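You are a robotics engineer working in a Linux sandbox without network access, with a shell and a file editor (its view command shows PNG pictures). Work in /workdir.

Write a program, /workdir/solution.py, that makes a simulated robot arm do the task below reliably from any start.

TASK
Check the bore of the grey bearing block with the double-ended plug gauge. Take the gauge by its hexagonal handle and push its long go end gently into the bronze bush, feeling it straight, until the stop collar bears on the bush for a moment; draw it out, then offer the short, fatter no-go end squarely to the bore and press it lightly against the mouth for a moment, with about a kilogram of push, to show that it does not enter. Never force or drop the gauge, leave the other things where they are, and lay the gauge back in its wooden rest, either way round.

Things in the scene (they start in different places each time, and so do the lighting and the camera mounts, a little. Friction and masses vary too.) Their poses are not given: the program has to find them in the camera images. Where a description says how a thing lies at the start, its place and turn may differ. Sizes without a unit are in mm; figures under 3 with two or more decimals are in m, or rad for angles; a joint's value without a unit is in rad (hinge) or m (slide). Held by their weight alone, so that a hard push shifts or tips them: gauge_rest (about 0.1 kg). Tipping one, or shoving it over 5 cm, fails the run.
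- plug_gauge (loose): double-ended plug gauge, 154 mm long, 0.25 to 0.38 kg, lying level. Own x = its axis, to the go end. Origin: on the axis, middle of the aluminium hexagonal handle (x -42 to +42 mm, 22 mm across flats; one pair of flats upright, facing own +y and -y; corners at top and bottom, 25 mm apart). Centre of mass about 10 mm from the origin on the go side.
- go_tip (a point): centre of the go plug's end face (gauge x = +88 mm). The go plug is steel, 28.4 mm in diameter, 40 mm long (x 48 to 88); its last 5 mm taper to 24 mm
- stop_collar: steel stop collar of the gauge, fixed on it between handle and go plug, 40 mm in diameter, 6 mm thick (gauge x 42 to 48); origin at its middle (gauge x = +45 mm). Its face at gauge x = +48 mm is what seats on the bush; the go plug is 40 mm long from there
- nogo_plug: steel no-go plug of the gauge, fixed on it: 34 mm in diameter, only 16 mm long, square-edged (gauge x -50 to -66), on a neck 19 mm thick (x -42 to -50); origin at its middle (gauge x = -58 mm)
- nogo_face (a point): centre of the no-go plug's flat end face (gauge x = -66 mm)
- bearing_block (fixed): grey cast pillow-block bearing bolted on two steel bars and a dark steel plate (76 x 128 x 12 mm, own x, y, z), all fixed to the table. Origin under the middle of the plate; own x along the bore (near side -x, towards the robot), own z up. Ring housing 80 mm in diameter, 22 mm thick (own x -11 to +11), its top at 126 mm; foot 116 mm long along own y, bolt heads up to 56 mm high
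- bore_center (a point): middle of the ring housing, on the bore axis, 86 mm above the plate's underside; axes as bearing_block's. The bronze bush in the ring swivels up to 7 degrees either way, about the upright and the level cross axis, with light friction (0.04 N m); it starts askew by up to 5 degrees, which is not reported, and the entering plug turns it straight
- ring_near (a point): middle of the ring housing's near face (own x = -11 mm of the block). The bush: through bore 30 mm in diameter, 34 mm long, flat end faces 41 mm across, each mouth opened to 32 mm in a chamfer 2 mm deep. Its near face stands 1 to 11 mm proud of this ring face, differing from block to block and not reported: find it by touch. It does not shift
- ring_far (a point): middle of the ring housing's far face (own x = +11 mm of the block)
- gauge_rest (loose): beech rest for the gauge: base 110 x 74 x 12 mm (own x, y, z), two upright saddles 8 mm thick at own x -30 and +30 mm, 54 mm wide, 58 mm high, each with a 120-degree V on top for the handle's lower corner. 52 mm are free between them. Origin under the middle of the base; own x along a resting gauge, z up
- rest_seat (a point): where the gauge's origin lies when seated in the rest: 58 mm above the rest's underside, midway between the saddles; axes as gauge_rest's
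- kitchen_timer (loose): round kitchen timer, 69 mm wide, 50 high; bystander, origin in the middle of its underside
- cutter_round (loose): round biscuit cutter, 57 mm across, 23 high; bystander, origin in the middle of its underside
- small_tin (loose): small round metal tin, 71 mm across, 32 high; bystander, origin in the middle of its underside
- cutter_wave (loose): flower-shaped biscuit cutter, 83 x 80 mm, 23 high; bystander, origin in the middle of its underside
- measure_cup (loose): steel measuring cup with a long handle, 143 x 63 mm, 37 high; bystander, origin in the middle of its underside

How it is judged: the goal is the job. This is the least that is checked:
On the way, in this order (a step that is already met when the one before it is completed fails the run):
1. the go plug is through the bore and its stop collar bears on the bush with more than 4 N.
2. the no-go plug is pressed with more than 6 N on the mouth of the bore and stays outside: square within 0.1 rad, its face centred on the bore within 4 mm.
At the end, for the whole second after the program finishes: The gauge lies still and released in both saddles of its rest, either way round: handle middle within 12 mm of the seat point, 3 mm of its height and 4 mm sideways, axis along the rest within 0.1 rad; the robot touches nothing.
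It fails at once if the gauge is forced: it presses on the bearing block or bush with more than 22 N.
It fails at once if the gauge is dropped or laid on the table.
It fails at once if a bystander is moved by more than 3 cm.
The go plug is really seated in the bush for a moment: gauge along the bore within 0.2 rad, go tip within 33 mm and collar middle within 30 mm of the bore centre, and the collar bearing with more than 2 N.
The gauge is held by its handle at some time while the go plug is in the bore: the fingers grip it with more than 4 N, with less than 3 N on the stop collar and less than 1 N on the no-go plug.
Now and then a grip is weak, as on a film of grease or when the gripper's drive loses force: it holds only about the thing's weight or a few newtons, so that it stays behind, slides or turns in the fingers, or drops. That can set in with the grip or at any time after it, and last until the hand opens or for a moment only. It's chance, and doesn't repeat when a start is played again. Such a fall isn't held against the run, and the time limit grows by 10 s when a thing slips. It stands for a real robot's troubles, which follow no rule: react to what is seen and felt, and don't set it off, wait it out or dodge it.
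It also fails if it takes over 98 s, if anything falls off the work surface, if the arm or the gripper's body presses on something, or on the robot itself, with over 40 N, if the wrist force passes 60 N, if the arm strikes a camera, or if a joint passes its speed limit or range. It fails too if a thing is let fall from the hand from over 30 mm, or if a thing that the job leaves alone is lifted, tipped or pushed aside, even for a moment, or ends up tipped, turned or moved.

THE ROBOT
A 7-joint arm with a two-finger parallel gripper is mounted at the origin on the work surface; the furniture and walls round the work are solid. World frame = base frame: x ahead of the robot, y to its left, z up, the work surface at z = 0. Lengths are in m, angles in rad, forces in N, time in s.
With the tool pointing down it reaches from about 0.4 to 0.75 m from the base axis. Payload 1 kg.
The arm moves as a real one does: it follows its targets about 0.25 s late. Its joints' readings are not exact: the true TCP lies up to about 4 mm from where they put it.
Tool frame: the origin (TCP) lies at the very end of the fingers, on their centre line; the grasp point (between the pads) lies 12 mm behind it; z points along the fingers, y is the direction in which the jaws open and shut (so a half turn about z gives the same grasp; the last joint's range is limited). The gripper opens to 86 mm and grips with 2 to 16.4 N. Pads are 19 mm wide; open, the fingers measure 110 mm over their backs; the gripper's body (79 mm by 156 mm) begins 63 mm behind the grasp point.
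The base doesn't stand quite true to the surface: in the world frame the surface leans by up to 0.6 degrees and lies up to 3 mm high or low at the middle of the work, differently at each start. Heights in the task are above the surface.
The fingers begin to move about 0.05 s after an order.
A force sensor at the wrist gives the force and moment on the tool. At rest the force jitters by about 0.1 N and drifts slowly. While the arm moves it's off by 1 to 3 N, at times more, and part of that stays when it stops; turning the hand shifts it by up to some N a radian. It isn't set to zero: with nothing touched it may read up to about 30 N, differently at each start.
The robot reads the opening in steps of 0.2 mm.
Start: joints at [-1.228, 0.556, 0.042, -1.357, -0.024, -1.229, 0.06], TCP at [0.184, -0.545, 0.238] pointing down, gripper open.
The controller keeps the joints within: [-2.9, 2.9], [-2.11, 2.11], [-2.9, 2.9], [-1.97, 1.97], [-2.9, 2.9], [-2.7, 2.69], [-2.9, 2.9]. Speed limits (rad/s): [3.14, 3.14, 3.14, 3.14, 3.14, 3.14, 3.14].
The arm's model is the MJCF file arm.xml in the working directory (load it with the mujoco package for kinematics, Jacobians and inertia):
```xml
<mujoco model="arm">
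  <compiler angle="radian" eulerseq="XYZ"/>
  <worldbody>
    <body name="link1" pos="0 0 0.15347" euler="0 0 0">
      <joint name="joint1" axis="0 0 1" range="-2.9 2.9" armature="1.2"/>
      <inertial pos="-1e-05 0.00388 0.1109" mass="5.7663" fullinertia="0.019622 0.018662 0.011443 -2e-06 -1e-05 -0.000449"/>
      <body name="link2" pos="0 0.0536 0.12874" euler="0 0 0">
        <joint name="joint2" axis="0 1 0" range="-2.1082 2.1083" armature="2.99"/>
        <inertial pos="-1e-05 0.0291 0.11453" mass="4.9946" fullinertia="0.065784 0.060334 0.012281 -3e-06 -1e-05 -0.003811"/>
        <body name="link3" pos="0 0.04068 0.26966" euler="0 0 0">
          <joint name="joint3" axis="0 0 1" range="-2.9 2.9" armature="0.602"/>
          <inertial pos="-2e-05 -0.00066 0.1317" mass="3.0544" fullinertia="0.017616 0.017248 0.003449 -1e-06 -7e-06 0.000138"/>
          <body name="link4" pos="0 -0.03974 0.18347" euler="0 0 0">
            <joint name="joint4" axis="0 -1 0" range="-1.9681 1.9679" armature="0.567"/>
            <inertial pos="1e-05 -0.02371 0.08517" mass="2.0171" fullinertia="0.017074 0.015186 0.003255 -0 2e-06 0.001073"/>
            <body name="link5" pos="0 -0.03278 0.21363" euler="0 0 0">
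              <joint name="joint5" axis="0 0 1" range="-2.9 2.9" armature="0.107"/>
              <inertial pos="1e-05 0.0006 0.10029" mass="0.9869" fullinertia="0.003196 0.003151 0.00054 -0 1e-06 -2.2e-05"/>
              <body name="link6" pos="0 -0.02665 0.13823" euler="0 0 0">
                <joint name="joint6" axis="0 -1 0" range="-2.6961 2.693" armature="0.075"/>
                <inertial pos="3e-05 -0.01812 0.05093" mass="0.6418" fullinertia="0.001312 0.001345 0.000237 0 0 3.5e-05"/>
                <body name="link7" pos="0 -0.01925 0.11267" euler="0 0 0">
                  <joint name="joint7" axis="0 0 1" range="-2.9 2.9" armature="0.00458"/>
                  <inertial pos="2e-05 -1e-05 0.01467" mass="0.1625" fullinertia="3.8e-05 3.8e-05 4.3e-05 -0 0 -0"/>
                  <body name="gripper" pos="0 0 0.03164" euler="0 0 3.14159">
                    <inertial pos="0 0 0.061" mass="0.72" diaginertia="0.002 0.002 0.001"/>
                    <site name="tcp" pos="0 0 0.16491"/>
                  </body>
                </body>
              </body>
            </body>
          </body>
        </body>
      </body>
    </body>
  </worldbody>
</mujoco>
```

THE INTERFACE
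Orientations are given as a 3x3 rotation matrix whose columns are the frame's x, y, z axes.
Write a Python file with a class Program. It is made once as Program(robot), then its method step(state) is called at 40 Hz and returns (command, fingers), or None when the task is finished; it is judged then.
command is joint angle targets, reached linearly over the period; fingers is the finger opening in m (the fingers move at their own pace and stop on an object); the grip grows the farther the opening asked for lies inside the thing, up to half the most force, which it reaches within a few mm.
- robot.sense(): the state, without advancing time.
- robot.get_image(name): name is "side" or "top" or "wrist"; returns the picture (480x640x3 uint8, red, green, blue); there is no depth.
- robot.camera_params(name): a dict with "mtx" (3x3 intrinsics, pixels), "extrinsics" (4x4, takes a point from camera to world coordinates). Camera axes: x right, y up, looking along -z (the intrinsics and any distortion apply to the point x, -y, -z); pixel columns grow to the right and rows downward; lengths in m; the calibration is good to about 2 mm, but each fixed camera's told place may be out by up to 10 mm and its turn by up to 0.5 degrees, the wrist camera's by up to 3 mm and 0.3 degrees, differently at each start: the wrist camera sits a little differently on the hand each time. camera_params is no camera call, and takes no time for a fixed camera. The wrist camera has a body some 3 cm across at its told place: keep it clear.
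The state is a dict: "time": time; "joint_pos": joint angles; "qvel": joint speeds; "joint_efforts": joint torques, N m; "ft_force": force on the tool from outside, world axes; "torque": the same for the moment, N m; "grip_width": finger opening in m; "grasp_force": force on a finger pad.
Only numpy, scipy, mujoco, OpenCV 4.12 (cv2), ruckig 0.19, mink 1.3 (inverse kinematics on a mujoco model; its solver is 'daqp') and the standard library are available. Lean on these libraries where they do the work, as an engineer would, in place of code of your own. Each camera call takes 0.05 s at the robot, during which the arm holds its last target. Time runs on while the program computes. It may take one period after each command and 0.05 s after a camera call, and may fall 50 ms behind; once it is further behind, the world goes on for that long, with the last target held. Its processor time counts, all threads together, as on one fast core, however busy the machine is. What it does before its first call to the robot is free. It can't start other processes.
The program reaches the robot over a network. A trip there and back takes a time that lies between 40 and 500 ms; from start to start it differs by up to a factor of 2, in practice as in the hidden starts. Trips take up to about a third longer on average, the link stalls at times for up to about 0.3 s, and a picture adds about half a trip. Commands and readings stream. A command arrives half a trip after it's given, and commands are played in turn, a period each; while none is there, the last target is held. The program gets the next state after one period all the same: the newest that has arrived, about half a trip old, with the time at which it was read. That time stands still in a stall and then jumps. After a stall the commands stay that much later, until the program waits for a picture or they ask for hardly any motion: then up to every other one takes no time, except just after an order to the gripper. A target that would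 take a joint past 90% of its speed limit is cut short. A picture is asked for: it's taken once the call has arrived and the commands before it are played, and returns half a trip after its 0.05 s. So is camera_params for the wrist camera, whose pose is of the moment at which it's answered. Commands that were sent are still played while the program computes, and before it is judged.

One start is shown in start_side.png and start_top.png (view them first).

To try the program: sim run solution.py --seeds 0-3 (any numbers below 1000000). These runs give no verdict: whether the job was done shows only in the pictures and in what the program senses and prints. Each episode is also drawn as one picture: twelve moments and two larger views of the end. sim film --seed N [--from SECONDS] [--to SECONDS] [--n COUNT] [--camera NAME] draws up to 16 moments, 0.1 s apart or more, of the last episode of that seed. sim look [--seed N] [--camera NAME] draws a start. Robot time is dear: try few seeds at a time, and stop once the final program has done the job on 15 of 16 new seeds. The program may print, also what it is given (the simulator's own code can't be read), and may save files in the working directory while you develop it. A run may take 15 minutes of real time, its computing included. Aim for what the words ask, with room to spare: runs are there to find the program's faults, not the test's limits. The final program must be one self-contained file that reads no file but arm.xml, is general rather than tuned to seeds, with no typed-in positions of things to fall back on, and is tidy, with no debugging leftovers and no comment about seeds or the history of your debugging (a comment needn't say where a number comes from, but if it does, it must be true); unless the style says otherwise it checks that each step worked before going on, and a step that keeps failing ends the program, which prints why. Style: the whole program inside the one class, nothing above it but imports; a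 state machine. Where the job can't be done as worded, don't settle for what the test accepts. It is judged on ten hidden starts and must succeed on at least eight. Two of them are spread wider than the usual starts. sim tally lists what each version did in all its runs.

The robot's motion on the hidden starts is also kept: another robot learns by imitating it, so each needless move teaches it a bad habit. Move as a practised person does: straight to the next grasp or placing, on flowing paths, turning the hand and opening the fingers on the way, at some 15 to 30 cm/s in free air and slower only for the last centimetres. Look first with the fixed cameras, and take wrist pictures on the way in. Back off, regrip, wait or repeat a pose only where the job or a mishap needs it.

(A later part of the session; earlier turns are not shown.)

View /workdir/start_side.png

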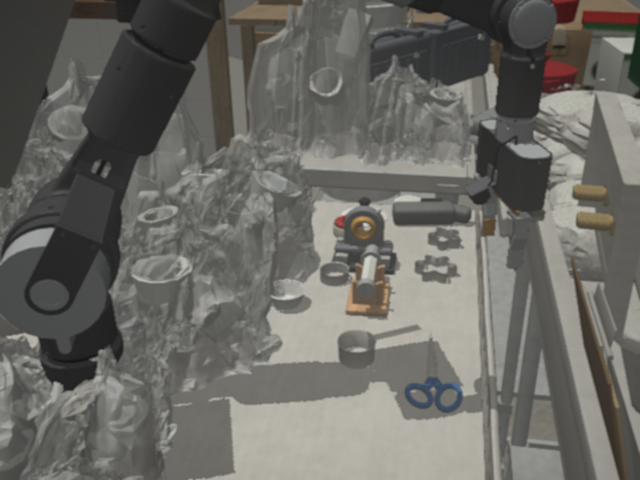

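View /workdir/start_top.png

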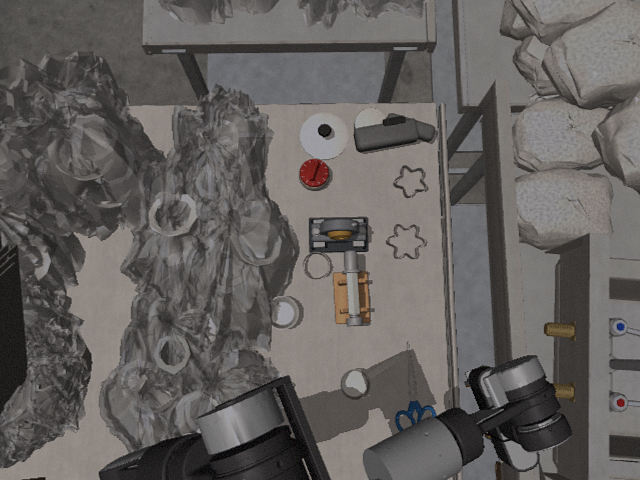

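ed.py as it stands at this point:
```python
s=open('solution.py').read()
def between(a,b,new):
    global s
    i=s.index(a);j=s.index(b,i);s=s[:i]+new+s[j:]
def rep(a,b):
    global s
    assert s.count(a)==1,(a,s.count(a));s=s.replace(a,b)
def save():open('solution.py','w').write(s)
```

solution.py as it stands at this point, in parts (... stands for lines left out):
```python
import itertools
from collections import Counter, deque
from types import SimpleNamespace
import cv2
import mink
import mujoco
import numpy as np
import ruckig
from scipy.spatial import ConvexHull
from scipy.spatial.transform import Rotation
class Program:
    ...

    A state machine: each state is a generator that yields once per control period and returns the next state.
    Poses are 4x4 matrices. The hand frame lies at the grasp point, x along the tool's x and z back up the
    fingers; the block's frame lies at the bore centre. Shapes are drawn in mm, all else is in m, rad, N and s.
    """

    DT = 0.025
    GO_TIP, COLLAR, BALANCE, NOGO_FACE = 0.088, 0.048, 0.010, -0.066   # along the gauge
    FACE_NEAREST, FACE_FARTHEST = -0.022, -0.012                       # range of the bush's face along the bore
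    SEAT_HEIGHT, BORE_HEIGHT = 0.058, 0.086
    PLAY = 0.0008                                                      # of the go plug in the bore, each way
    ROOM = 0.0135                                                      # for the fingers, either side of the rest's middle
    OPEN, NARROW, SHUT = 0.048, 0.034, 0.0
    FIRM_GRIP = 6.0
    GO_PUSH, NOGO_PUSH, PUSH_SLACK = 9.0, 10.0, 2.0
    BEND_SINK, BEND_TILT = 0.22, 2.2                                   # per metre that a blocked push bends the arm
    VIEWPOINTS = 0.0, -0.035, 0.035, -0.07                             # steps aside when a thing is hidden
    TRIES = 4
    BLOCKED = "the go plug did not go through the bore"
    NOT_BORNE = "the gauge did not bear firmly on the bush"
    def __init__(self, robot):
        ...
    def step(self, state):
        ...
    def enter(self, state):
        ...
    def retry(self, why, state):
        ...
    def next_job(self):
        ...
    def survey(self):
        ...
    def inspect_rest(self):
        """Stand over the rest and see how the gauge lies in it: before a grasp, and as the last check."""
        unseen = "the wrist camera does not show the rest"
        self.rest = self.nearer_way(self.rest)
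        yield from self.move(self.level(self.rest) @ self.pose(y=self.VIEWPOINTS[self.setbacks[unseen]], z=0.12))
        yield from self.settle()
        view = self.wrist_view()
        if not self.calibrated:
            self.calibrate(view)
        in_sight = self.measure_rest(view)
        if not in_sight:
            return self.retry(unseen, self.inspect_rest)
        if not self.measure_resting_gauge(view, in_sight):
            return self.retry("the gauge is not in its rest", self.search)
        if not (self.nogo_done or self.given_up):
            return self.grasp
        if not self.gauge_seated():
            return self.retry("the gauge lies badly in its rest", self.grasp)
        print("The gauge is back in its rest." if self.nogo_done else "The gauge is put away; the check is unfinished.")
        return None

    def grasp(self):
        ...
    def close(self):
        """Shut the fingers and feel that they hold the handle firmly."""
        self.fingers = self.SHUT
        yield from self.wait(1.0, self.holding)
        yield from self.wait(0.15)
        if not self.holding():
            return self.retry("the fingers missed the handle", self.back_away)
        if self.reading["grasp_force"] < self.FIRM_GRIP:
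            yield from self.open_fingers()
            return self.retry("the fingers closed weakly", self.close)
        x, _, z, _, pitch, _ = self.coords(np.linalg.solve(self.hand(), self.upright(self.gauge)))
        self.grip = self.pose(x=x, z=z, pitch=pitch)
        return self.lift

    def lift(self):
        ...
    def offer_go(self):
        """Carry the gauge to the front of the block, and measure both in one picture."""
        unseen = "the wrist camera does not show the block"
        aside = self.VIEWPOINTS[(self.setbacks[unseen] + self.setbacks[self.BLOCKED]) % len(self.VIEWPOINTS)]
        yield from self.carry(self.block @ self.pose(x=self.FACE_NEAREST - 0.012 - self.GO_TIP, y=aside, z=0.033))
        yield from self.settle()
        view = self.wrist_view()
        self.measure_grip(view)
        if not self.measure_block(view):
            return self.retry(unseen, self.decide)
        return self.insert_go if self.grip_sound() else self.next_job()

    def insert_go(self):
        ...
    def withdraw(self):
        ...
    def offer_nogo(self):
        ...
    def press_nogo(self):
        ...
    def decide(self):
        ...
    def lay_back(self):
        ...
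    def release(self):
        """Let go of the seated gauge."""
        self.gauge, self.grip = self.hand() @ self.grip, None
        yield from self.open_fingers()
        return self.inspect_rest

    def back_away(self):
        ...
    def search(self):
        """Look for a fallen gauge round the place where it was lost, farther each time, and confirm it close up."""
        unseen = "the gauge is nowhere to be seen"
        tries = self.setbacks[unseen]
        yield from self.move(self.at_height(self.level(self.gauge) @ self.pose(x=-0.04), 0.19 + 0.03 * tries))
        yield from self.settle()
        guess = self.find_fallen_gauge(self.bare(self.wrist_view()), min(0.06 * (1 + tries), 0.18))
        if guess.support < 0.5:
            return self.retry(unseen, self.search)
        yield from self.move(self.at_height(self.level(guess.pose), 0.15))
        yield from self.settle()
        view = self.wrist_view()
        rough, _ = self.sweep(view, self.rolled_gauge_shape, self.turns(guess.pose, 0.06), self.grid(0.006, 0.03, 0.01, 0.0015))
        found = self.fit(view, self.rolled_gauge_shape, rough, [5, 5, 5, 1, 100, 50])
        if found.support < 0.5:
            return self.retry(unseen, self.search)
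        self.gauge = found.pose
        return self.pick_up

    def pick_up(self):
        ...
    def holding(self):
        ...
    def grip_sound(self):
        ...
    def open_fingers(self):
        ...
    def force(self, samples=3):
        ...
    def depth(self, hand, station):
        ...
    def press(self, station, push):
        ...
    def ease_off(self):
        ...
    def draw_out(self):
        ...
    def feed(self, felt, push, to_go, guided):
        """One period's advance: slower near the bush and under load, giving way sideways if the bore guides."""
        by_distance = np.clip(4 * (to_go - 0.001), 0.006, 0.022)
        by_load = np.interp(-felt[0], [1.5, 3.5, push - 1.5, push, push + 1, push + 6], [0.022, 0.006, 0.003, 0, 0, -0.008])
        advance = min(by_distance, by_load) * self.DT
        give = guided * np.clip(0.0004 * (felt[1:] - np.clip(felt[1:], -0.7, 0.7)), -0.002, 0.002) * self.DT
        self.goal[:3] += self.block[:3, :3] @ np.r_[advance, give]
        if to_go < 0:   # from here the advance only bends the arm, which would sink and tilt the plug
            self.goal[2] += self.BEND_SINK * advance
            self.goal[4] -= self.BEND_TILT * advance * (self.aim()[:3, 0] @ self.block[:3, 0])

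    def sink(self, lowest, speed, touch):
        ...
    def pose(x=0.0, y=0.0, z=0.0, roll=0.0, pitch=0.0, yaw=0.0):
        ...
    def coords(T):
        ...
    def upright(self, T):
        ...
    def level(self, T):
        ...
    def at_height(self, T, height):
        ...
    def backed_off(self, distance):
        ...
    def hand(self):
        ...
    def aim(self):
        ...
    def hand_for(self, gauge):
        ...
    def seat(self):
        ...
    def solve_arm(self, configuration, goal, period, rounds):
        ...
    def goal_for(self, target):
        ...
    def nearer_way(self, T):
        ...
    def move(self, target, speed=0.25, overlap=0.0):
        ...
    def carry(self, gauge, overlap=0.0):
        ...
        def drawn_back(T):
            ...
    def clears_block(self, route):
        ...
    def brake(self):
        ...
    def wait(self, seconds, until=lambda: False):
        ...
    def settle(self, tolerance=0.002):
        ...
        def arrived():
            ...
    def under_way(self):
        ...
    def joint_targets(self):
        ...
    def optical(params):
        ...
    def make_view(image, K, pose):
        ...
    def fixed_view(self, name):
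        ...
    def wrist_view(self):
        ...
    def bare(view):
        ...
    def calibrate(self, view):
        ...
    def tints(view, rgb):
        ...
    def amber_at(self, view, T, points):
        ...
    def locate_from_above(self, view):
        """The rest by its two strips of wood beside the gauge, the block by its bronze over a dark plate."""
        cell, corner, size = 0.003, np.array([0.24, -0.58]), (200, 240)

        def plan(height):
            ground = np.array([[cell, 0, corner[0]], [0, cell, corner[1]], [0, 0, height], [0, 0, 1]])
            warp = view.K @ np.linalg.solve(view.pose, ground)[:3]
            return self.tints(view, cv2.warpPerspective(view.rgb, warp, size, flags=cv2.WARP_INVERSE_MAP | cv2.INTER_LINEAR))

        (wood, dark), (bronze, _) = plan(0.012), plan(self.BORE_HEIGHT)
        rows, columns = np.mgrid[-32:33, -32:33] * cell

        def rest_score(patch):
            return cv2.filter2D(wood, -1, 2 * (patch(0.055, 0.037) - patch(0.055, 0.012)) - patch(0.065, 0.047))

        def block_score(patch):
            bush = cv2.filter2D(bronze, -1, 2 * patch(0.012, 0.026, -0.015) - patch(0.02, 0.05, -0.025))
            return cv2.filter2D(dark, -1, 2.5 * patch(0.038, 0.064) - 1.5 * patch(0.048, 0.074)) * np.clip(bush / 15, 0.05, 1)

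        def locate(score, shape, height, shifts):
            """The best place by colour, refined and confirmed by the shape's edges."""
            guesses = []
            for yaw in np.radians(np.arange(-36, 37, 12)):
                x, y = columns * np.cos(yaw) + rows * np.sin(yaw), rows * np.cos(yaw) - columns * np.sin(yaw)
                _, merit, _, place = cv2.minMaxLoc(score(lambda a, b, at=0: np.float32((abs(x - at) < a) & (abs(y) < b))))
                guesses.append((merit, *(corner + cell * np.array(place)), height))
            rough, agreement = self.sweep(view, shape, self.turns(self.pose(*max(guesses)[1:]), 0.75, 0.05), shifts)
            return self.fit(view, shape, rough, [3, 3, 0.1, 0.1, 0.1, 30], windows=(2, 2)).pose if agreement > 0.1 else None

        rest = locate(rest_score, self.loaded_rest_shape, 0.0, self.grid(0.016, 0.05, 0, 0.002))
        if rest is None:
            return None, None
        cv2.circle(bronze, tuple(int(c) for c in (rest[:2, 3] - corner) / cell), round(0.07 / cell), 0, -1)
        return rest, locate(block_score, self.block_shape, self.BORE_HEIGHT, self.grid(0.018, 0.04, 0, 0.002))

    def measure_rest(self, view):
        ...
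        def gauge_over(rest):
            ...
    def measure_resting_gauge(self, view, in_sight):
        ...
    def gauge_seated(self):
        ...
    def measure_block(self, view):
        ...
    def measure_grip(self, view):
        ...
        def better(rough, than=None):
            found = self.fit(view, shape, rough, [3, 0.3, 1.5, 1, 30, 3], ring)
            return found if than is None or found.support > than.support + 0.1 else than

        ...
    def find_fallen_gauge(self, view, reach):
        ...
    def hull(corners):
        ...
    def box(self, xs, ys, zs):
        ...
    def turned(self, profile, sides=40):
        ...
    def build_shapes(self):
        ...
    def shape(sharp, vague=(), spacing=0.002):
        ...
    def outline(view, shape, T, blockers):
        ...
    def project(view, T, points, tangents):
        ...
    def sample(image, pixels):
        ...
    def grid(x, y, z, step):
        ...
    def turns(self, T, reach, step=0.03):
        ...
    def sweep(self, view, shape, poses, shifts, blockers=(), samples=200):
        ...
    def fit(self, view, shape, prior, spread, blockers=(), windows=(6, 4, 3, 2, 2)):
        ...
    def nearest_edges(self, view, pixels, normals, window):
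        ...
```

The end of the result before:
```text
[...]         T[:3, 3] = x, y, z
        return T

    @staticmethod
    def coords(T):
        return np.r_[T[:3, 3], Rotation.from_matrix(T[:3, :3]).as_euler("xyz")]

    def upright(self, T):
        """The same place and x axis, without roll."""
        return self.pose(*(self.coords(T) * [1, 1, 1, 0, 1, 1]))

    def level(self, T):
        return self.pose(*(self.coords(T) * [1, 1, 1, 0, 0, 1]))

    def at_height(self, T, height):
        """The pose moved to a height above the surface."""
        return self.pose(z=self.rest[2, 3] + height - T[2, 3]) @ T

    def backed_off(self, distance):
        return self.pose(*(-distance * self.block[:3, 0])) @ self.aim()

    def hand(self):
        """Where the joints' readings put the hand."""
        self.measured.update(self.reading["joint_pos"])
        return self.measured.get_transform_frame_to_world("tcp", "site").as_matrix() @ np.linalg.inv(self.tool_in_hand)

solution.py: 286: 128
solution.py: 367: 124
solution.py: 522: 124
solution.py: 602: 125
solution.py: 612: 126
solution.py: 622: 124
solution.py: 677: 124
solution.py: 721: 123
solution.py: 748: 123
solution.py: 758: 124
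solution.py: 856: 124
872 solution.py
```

```bash
cd /workdir; cat > e10.py <<'E'
from ed import *
rep('''        yield from self.open_fingers()
        return self.inspect_rest

''','''        yield from self.open_fingers()
        yield from self.move(self.pose(z=0.035) @ self.aim(), overlap=0.35)
        return self.inspect_rest

''')
between("    GO_TIP, COLLAR","    TRIES",'''    GO_TIP, COLLAR, BALANCE, NOGO_FACE = 0.088, 0.048, 0.010, -0.066   # stations along the gauge
    FACE_NEAREST, FACE_FARTHEST = -0.022, -0.012   # range of the bush's face along the bore
    SEAT_HEIGHT, BORE_HEIGHT = 0.058, 0.086
    PLAY = 0.0008                                  # of the go plug in the bore, each way
    ROOM = 0.0135                                  # for the fingers, either side of the rest's middle
    OPEN, NARROW, SHUT = 0.048, 0.034, 0.0
    FIRM_GRIP = 6.0
    GO_PUSH, NOGO_PUSH, PUSH_SLACK = 9.0, 10.0, 2.0
    BEND_SINK, BEND_TILT = 0.22, 2.2               # per metre that a blocked push bends the arm
    VIEWPOINTS = 0.0, -0.035, 0.035, -0.07         # steps aside when a thing is hidden
''')
rep('''        view = self.wrist_view()
        rough, _ = self.sweep(view, self.rolled_gauge_shape, self.turns''','''        view, shape = self.wrist_view(), self.rolled_gauge_shape
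        rough, _ = self.sweep(view, shape, self.turns''')
rep("self.fit(view, self.rolled_gauge_shape, rough","self.fit(view, shape, rough")
rep("push + 6], [0.022","push + 6],\n                            [0.022")
rep("(200, 240)\n","(200, 240)   # a plan of the work area\n")
save()
E
python e10.py; awk 'length>120{print FNR": "$0}' solution.py; sed -n '420,760p' solution.py
```

```text
357:         """Back along the bore until the go plug is seen to be clear; returns whether the gauge shifted in the fingers."""
465:         return min((T, T @ self.pose(yaw=np.pi)), key=lambda way: self.goal_for(self.at_height(way, self.SEAT_HEIGHT))[1])
524:             return max(np.linalg.norm(error * [1, 1, 1, 0.1, 0.1, 0.1]), 0.02 * abs(self.reading["qvel"]).max()) < tolerance
604:             return self.tints(view, cv2.warpPerspective(view.rgb, warp, size, flags=cv2.WARP_INVERSE_MAP | cv2.INTER_LINEAR))
614:             return cv2.filter2D(dark, -1, 2.5 * patch(0.038, 0.064) - 1.5 * patch(0.048, 0.074)) * np.clip(bush / 15, 0.05, 1)
621:                 _, merit, _, place = cv2.minMaxLoc(score(lambda a, b, at=0: np.float32((abs(x - at) < a) & (abs(y) < b))))
624:             return self.fit(view, shape, rough, [3, 3, 0.1, 0.1, 0.1, 30], windows=(2, 2)).pose if agreement > 0.1 else None
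679:         rough, _ = self.sweep(view, self.block_shape, self.turns(self.block, 0.12), self.grid(0.012, 0.012, 0, 0.001), held)
723:                 poses = [self.pose(x, y, self.rest[2, 3] + height, 0, pitch, yaw + d) for d in np.linspace(-0.18, 0.18, 5)]
750:         rest += [self.hull((x + dx, s * y, z) for dx in (-4, 4) for y, z in half_saddle) for x in (-30, 30) for s in sides]
760:             [ring, box((-38, 38), (-64, 64), (-86, -74)), *(box((-30, 30), (30.5 * s, 54 * s), (-74, -54)) for s in sides)],
858:                 change = np.linalg.solve(J.T @ (J * weight[:, None]) + stiffness, J.T @ (weight * miss) - stiffness @ delta)
860:             result = SimpleNamespace(pose=prior @ self.pose(*delta), support=np.mean((strength > 0) & (abs(miss) < 0.9)))
        self.measured.update(self.reading["joint_pos"])
        return self.measured.get_transform_frame_to_world("tcp", "site").as_matrix() @ np.linalg.inv(self.tool_in_hand)

    def aim(self):
        """Where the hand is bound for."""
        return self.pose(*self.goal[:6])

    def hand_for(self, gauge):
        """The hand pose that puts the held gauge at a pose, as nearly as a modest tilt of the hand allows."""
        hand = self.coords(self.upright(gauge) @ np.linalg.inv(self.grip))
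        hand[4] = np.clip(hand[4], -0.5, 0.5)
        return self.pose(*hand)

    def seat(self):
        """Where to lay the gauge: a little along the rest if the fingers would otherwise meet a saddle."""
        held_at = -self.grip[0, 3]
        shift = np.clip(np.clip(held_at, -0.011, 0.011) - held_at, -0.006, 0.007)
        return self.nearer_way(self.rest) @ self.pose(x=shift, z=self.SEAT_HEIGHT)

    def solve_arm(self, configuration, goal, period, rounds):
        """Move a configuration towards a goal, the hand's pose before the elbow's swing."""
        self.tool_task.set_target(mink.SE3.from_matrix(self.pose(*goal[:6]) @ self.tool_in_hand))
        self.elbow_task.set_target(goal[6] * np.eye(7)[2])
        for _ in range(rounds):
            velocity = mink.solve_ik(configuration, [self.tool_task, self.elbow_task], period / rounds, "daqp",
                                     damping=1e-7, limits=self.limits)
            configuration.integrate_inplace(velocity, period / rounds)

    def goal_for(self, target):
        """Coordinates for a hand pose, and their cost in turning and in reach.

        Chooses which way round the wrist winds, and swings the elbow out where a joint's range would not do.
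        """
        goal, options = np.r_[self.coords(target), 0.0], []
        bearing = np.arctan2(goal[1], goal[0])
        for yaw in goal[5] + 2 * np.pi * np.arange(-1, 2):
            if abs(bearing - yaw) < 3.9:
                self.planned.update(np.array([bearing, 0.7, 0, -1.6, 0, -0.85, np.clip(bearing - yaw, -2.7, 2.7)]))
                self.solve_arm(self.planned, np.r_[goal[:5], yaw, 0.0], 1.5, 12)
                swing, miss = self.planned.q[2], np.linalg.norm(self.tool_task.compute_error(self.planned))
                options.append((np.r_[goal[:5], yaw, swing], abs(yaw - self.goal[5]) + 3 * abs(swing) + 300 * miss))
        return min(options, key=lambda option: option[1])

    def nearer_way(self, T):
        """The pose or its half turn, whichever the hand reaches more easily."""
        return min((T, T @ self.pose(yaw=np.pi)), key=lambda way: self.goal_for(self.at_height(way, self.SEAT_HEIGHT))[1])

    def move(self, target, speed=0.25, overlap=0.0):
        """A straight stroke. Returns `overlap` seconds early, so that the next stroke rounds the corner."""
        change = self.goal_for(target)[0] - self.goal
        extent = np.array([[np.linalg.norm(change[:3])], [np.linalg.norm(change[3:])]]) + 1e-4
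        bounds = (np.array([[speed, 0.8, 6.0], [1.8, 4.0, 25.0]]) / extent).min(0)
        request, profile = ruckig.InputParameter(1), ruckig.Trajectory(1)
        request.current_position, request.target_position = [1.0], [0.0]
        request.max_velocity, request.max_acceleration, request.max_jerk = ([b] for b in bounds)
        ruckig.Ruckig(1).calculate(request, profile)
        stroke = SimpleNamespace(change=change, profile=profile, time=0.0)
        self.goal = self.goal + change
        self.strokes.append(stroke)
        while stroke.time < profile.duration - overlap:
            yield

    def carry(self, gauge, overlap=0.0):
        """Take the gauge to a pose: straight if that clears the block, else round its front, else over it."""
        start, end = self.aim(), self.hand_for(gauge)

        def drawn_back(T):
            return self.pose(*(min(-0.125 - np.linalg.solve(self.block, T)[0, 3], 0) * self.block[:3, 0])) @ T

        routes = [[], [drawn_back(start)], [drawn_back(end)], [drawn_back(start), drawn_back(end)]]
        over = [self.at_height(start, 0.17), self.at_height(end, 0.17)]
        for via in next((route for route in routes if self.clears_block([*route, end])), over):
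            yield from self.move(via, overlap=0.3)
        yield from self.move(end, overlap=overlap)

    def clears_block(self, route):
        """Whether the gauge keeps off the ring and the bush on a route, or gets no nearer than at its ends."""
        stops = [self.goal[:6], *(self.goal_for(T)[0][:6] for T in route)]
        axis = self.grip @ np.linspace([self.NOGO_FACE + 0.015, 0, 0, 1], [self.GO_TIP - 0.015, 0, 0, 1], 8).T
        gaps = []
        for a, b in zip(stops, stops[1:]):
            for hand in np.linspace(a, b, 16):
                x, y = abs(np.linalg.solve(self.block, self.pose(*hand)) @ axis)[:2]
                gaps.append(np.hypot(np.maximum(x - 0.022, 0), np.maximum(y - 0.04, 0)).min() - 0.02)
        return min(gaps) > min(0.012, gaps[0] - 0.003, gaps[-1] - 0.003)

    def brake(self):
        """Bring the strokes under way smoothly to a halt, short of their goals."""
        for share in np.linspace(0, 1, 9)[1:]:
            for stroke in self.strokes:
                stroke.time -= share * self.DT
            yield
        self.goal, self.strokes = self.under_way(), []

    def wait(self, seconds, until=lambda: False):
        for _ in range(round(seconds / self.DT)):
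            if until():
                return
            yield

    def settle(self, tolerance=0.002):
        """Let the lagging arm catch up."""
        def arrived():
            error = self.coords(np.linalg.solve(self.aim(), self.hand()))
            return max(np.linalg.norm(error * [1, 1, 1, 0.1, 0.1, 0.1]), 0.02 * abs(self.reading["qvel"]).max()) < tolerance
        yield from self.wait(2.0, arrived)

    def under_way(self):
        """The goal, less what the strokes have still to cover."""
        return self.goal - sum(s.change * s.profile.at_time(s.time)[0][0] for s in self.strokes)

    def joint_targets(self):
        for stroke in self.strokes:
            stroke.time += self.DT
        self.strokes = [s for s in self.strokes if s.time < s.profile.duration]
        self.solve_arm(self.commanded, self.under_way(), self.DT, 2)
        return self.commanded.q.copy()

    # ------------------------------------------------------------------ finding things

    @staticmethod
    def optical(params):
        """Camera pose with y down and z along the line of sight."""
        return params["extrinsics"] @ np.diag([1.0, -1.0, -1.0, 1.0])

    @staticmethod
    def make_view(image, K, pose):
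        rgb = cv2.GaussianBlur(image.astype(np.float32), (0, 0), 0.7)
        colour = cv2.transform(rgb, np.array([[1 / 3, 1 / 3, 1 / 3], [1, 0, -1], [-0.5, 1, -0.5]]))
        gx, gy = (cv2.Sobel(colour, -1, *order, scale=1 / 8) for order in ((1, 0), (0, 1)))
        xx, yy, xy = (cv2.transform(g, np.ones((1, 3))) for g in (gx * gx, gy * gy, gx * gy))
        norm = xx + yy + 6
        grain = cv2.GaussianBlur(cv2.merge([(xx - yy) / norm, 2 * xy / norm]), (0, 0), 1.0)
        return SimpleNamespace(rgb=rgb, colour=colour, grain=grain, K=K, pose=pose, hand=None, blockers=[])

    def fixed_view(self, name):
        params = self.robot.camera_params(name)
        return self.make_view(self.robot.get_image(name), params["mtx"], self.optical(params))

    def wrist_view(self):
        image = self.robot.get_image("wrist")
        self.reading = self.robot.sense()
        hand, half = self.hand(), self.reading["grip_width"] / 2
        view = self.make_view(image, self.lens, hand @ self.mount)
        view.hand = hand
        view.blockers = [(self.palm_shape, hand), (self.finger_shape, hand @ self.pose(y=half)),
                         (self.finger_shape, hand @ self.pose(y=-half, yaw=np.pi))]
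        return view

    @staticmethod
    def bare(view):
        """The view without allowance for what the hand hides."""
        return SimpleNamespace(**{**vars(view), "blockers": []})

    def calibrate(self, view):
        """Correct the wrist camera's place on the hand from where it sees the finger pads."""
        half = 500 * self.reading["grip_width"]
        pads = self.shape([self.box((-8.75, 8.75), (s * half, s * (half + 2.75)), (-10.5, 15)) for s in (-1, 1)],
                          spacing=0.001)
        bare = self.bare(view)
        rough, _ = self.sweep(bare, pads, [view.hand], self.grid(0.004, 0.004, 0.003, 0.0007))
        found = self.fit(bare, pads, rough, [2, 2, 2, 1, 1, 1], windows=(3, 2, 2))
        if found.support > 0.45:
            self.mount = self.pose(*-np.linalg.solve(view.hand, found.pose)[:3, 3]) @ self.mount
            view.pose, self.calibrated = view.hand @ self.mount, True

    @staticmethod
    def tints(view, rgb):
        """How amber (wood, bronze) and how dark colours are, against the picture's prevailing grey."""
        r, g, b = cv2.split(np.log((rgb + 8) / (np.median(view.rgb[::8, ::8], axis=(0, 1)) + 8)))
        amber = (np.minimum(r - b, 2 * (g - b)) > 0.35) & (r - g < 1.6 * (g - b))
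        return np.float32(amber), np.clip((0.15 - np.maximum(r, b)) / 0.6, 0, 1)

    def amber_at(self, view, T, points):
        pixels, _, _ = self.project(view, T, points, points)
        return self.tints(view, self.sample(view.rgb, pixels[None]))[0].ravel()

    def locate_from_above(self, view):
        """The rest by its two strips of wood beside the gauge, the block by its bronze over a dark plate."""
        cell, corner, size = 0.003, np.array([0.24, -0.58]), (200, 240)   # a plan of the work area

        def plan(height):
            ground = np.array([[cell, 0, corner[0]], [0, cell, corner[1]], [0, 0, height], [0, 0, 1]])
            warp = view.K @ np.linalg.solve(view.pose, ground)[:3]
            return self.tints(view, cv2.warpPerspective(view.rgb, warp, size, flags=cv2.WARP_INVERSE_MAP | cv2.INTER_LINEAR))

        (wood, dark), (bronze, _) = plan(0.012), plan(self.BORE_HEIGHT)
        rows, columns = np.mgrid[-32:33, -32:33] * cell

        def rest_score(patch):
            return cv2.filter2D(wood, -1, 2 * (patch(0.055, 0.037) - patch(0.055, 0.012)) - patch(0.065, 0.047))

        def block_score(patch):
            bush = cv2.filter2D(bronze, -1, 2 * patch(0.012, 0.026, -0.015) - patch(0.02, 0.05, -0.025))
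            return cv2.filter2D(dark, -1, 2.5 * patch(0.038, 0.064) - 1.5 * patch(0.048, 0.074)) * np.clip(bush / 15, 0.05, 1)

        def locate(score, shape, height, shifts):
            """The best place by colour, refined and confirmed by the shape's edges."""
            guesses = []
            for yaw in np.radians(np.arange(-36, 37, 12)):
                x, y = columns * np.cos(yaw) + rows * np.sin(yaw), rows * np.cos(yaw) - columns * np.sin(yaw)
                _, merit, _, place = cv2.minMaxLoc(score(lambda a, b, at=0: np.float32((abs(x - at) < a) & (abs(y) < b))))
                guesses.append((merit, *(corner + cell * np.array(place)), height))
            rough, agreement = self.sweep(view, shape, self.turns(self.pose(*max(guesses)[1:]), 0.75, 0.05), shifts)
            return self.fit(view, shape, rough, [3, 3, 0.1, 0.1, 0.1, 30], windows=(2, 2)).pose if agreement > 0.1 else None

        rest = locate(rest_score, self.loaded_rest_shape, 0.0, self.grid(0.016, 0.05, 0, 0.002))
        if rest is None:
            return None, None
        cv2.circle(bronze, tuple(int(c) for c in (rest[:2, 3] - corner) / cell), round(0.07 / cell), 0, -1)
        return rest, locate(block_score, self.block_shape, self.BORE_HEIGHT, self.grid(0.018, 0.04, 0, 0.002))

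    def measure_rest(self, view):
        """Fit the rest; returns the share of its outline that shows, or 0 if it is not found."""
        seat = self.pose(z=self.SEAT_HEIGHT)
        reach, turn = (0.045, 0.45) if self.setbacks else (0.033, 0.12)   # a mishap may have shoved it

        def gauge_over(rest):
            return [(self.gauge_shape, rest @ seat if self.grip is None else view.hand @ self.grip)]

        rough, _ = self.sweep(view, self.rest_shape, self.turns(self.rest, turn), self.grid(reach, reach, 0, 0.0015),
                              gauge_over(self.rest))
        found = self.fit(view, self.rest_shape, rough, [5, 5, 5, 6, 6, 50], gauge_over(rough))
        if found.support < 0.33:
            return 0.0
        if self.top_bias is None:
            self.top_bias = found.pose[:3, 3] - self.rest[:3, 3]
            self.block[:3, 3] += self.top_bias
        self.rest = found.pose
        return found.support

    def measure_resting_gauge(self, view, in_sight):
        """Find the gauge in the saddles; about the share `in_sight` of its outline should show.

        It is taken to lie the other way round than last known, or far off its seat, only on clear evidence.
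        """
        seats = sorted((self.rest @ self.pose(z=self.SEAT_HEIGHT, yaw=yaw) for yaw in (0, np.pi)),
                       key=lambda seat: -seat[:3, 0] @ self.gauge[:3, 0])
        if self.amber_at(view, seats[0], self.grid(0.03, 0.006, 0, 0.003)).mean() > 0.3:
            return False
        found = max((self.fit(view, self.gauge_shape, seats[0] @ self.pose(x=x), [4, 1, 1, 1, 6, 10])
                     for x in (-0.004, 0.0, 0.004)), key=lambda f: f.support)
        for seat in seats:
            rough, _ = self.sweep(view, self.gauge_shape, [seat], self.grid(0.025, 0, 0, 0.001), samples=600)
            other = self.fit(view, self.gauge_shape, rough, [4, 1, 2, 1, 30, 10])
            if other.support > max(0.62, found.support + 0.12):
                found = other
        if found.support < 0.6 * in_sight:
            return False
        self.gauge = found.pose
        return True

    def gauge_seated(self):
        lie = np.linalg.solve(self.rest @ self.pose(z=self.SEAT_HEIGHT), self.gauge)
        return (abs(lie[:3, 3]) < [0.010, 0.003, 0.003]).all() and np.linalg.norm(lie[1:3, 0]) < 0.06

    def measure_block(self, view):
        """Fit the block, and see roughly how far the bronze reaches out of it."""
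        held = [(self.gauge_shape, view.hand @ self.grip)]
        rough, _ = self.sweep(view, self.block_shape, self.turns(self.block, 0.12), self.grid(0.012, 0.012, 0, 0.001), held)
        found = self.fit(view, self.block_shape, rough, [5, 5, 2, 5, 5, 50], held)
        if found.support < 0.3:
            return False
        self.block = self.upright(found.pose)
        depths = np.linspace(self.FACE_NEAREST, self.FACE_FARTHEST, 21)
        rim = np.array([(x, y, -0.0115) for x in depths for y in (-0.017, 0.017)])
        sides = self.amber_at(view, self.block, rim).reshape(-1, 2).mean(0)
        share = sides.mean() if sides.all() else sides.max()
        self.face = self.FACE_FARTHEST + share * (self.FACE_NEAREST - self.FACE_FARTHEST)
        return True

    def measure_grip(self, view):
        """Update how the gauge lies in the fingers, if it is in sight; returns whether it has slid or turned."""
        shape, ring, before = self.gauge_shape, [(self.ring_shape, self.block)], view.hand @ self.grip

        def better(rough, than=None):
            found = self.fit(view, shape, rough, [3, 0.3, 1.5, 1, 30, 3], ring)
            return found if than is None or found.support > than.support + 0.1 else than

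        found = better(before)
        slid, _ = self.sweep(view, shape, [before], self.grid(0.05, 0, 0, 0.0007), ring)
        if np.linalg.norm(slid[:3, 3] - found.pose[:3, 3]) > 0.002:
            found = better(slid, found)
        if found.support < 0.58:
            matches = [self.sweep(view, shape, [view.hand @ self.pose(pitch=pitch + d) @ self.pose(x=self.grip[0, 3])
                                                for d in (-0.08, 0, 0.08)], self.grid(0.016, 0, 0.008, 0.0015), ring)
                       for pitch in np.linspace(-0.96, 0.96, 9)]
            found = better(max(matches, key=lambda match: match[1])[0], found)
        if found.support < 0.58:
            return False
        change = (self.coords(np.linalg.solve(view.hand, found.pose)) - self.coords(self.grip)) * [1, 0, 1, 0, 1, 0]
        moved = (abs(change[::2]) > [0.002, 0.003, 0.04]).any()
        self.grip = self.pose(*(self.coords(self.grip) + change * (1.0 if moved else 0.4)))
        return moved

    def find_fallen_gauge(self, view, reach):
        """Try the gauge at every turn near its last place: on the table, propped up at either end, or off the table."""
        shape, matches = self.rolled_gauge_shape, []
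        lies = (0.0185, -0.03), (0.042, -0.35), (0.045, 0.35), (0.068, -0.05)   # height and pitch
        for offset in self.grid(reach, reach, 0, 0.06):
            x, y = self.gauge[:2, 3] + offset[:2]
            near_a_prop = min(np.hypot(*(T[:2, 3] - (x, y))) for T in (self.rest, self.block)) < 0.1
            for (height, pitch), yaw in itertools.product(lies if near_a_prop else lies[:1], np.arange(0, 6.28, 0.45)):
                poses = [self.pose(x, y, self.rest[2, 3] + height, 0, pitch, yaw + d) for d in np.linspace(-0.18, 0.18, 5)]
                shifts = np.float32(self.grid(0.036, 0.036, 0, 0.003) @ self.pose(pitch=pitch)[:3, :3])
                matches.append(self.sweep(view, shape, poses, shifts, samples=70))
        fits = [self.fit(view, shape, rough, [5, 5, 10, 1, 200, 100], windows=(6, 6, 4, 3, 2, 2))
                for rough, _ in sorted(matches, key=lambda match: -match[1])[:12]]
        return max(fits, key=lambda f: f.support * self.sweep(view, shape, [f.pose], self.grid(0, 0, 0, 1))[1])

    # ------------------------------------------------------------------ matching shapes to pictures

    @staticmethod
    def hull(corners):
        return ConvexHull(np.array(list(corners)) * 1e-3)

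    def box(self, xs, ys, zs):
        return self.hull(itertools.product(xs, ys, zs))

    def turned(self, profile, sides=40):
        """Convex body about the x axis, from (x, radius) pairs."""
        angles = np.arange(sides) * 2 * np.pi / sides
        return self.hull((x, r * np.sin(a), r * np.cos(a)) for x, r in profile for a in angles)

    def build_shapes(self):
        box, turned, sides = self.box, self.turned, (-1, 1)
        gauge = [turned([(-42, 12.7), (42, 12.7)], 6), turned([(42, 20), (48, 20)]),
                 turned([(48, 14.2), (83, 14.2), (88, 12)]), turned([(-66, 17), (-50, 17)])]
        half_saddle = (0, 12), (27, 12), (27, 58), (22, 58), (0, 45.3)
        rest = [box((-54.6, 54.6), (-36.6, 36.6), (0, 12))]
        rest += [self.hull((x + dx, s * y, z) for dx in (-4, 4) for y, z in half_saddle) for x in (-30, 30) for s in sides]
        neck = [turned([(-50, 9.5), (-42, 9.5)], 12)]
        self.gauge_shape = self.shape(gauge, neck)
        self.rolled_gauge_shape = self.shape([turned([(-42, 12), (42, 12)]), *gauge[1:]], neck)
        self.rest_shape = self.shape(rest, spacing=0.003)
        self.loaded_rest_shape = self.shape(rest + [ConvexHull(h.points + [0, 0, self.SEAT_HEIGHT]) for h in gauge],
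                                            spacing=0.003)
        ring = turned([(-11, 38.25), (-9.25, 40), (9.25, 40), (11, 38.25)], 64)
        self.ring_shape = self.shape([], [ring])
        self.block_shape = self.shape(
            [ring, box((-38, 38), (-64, 64), (-86, -74)), *(box((-30, 30), (30.5 * s, 54 * s), (-74, -54)) for s in sides)],
```

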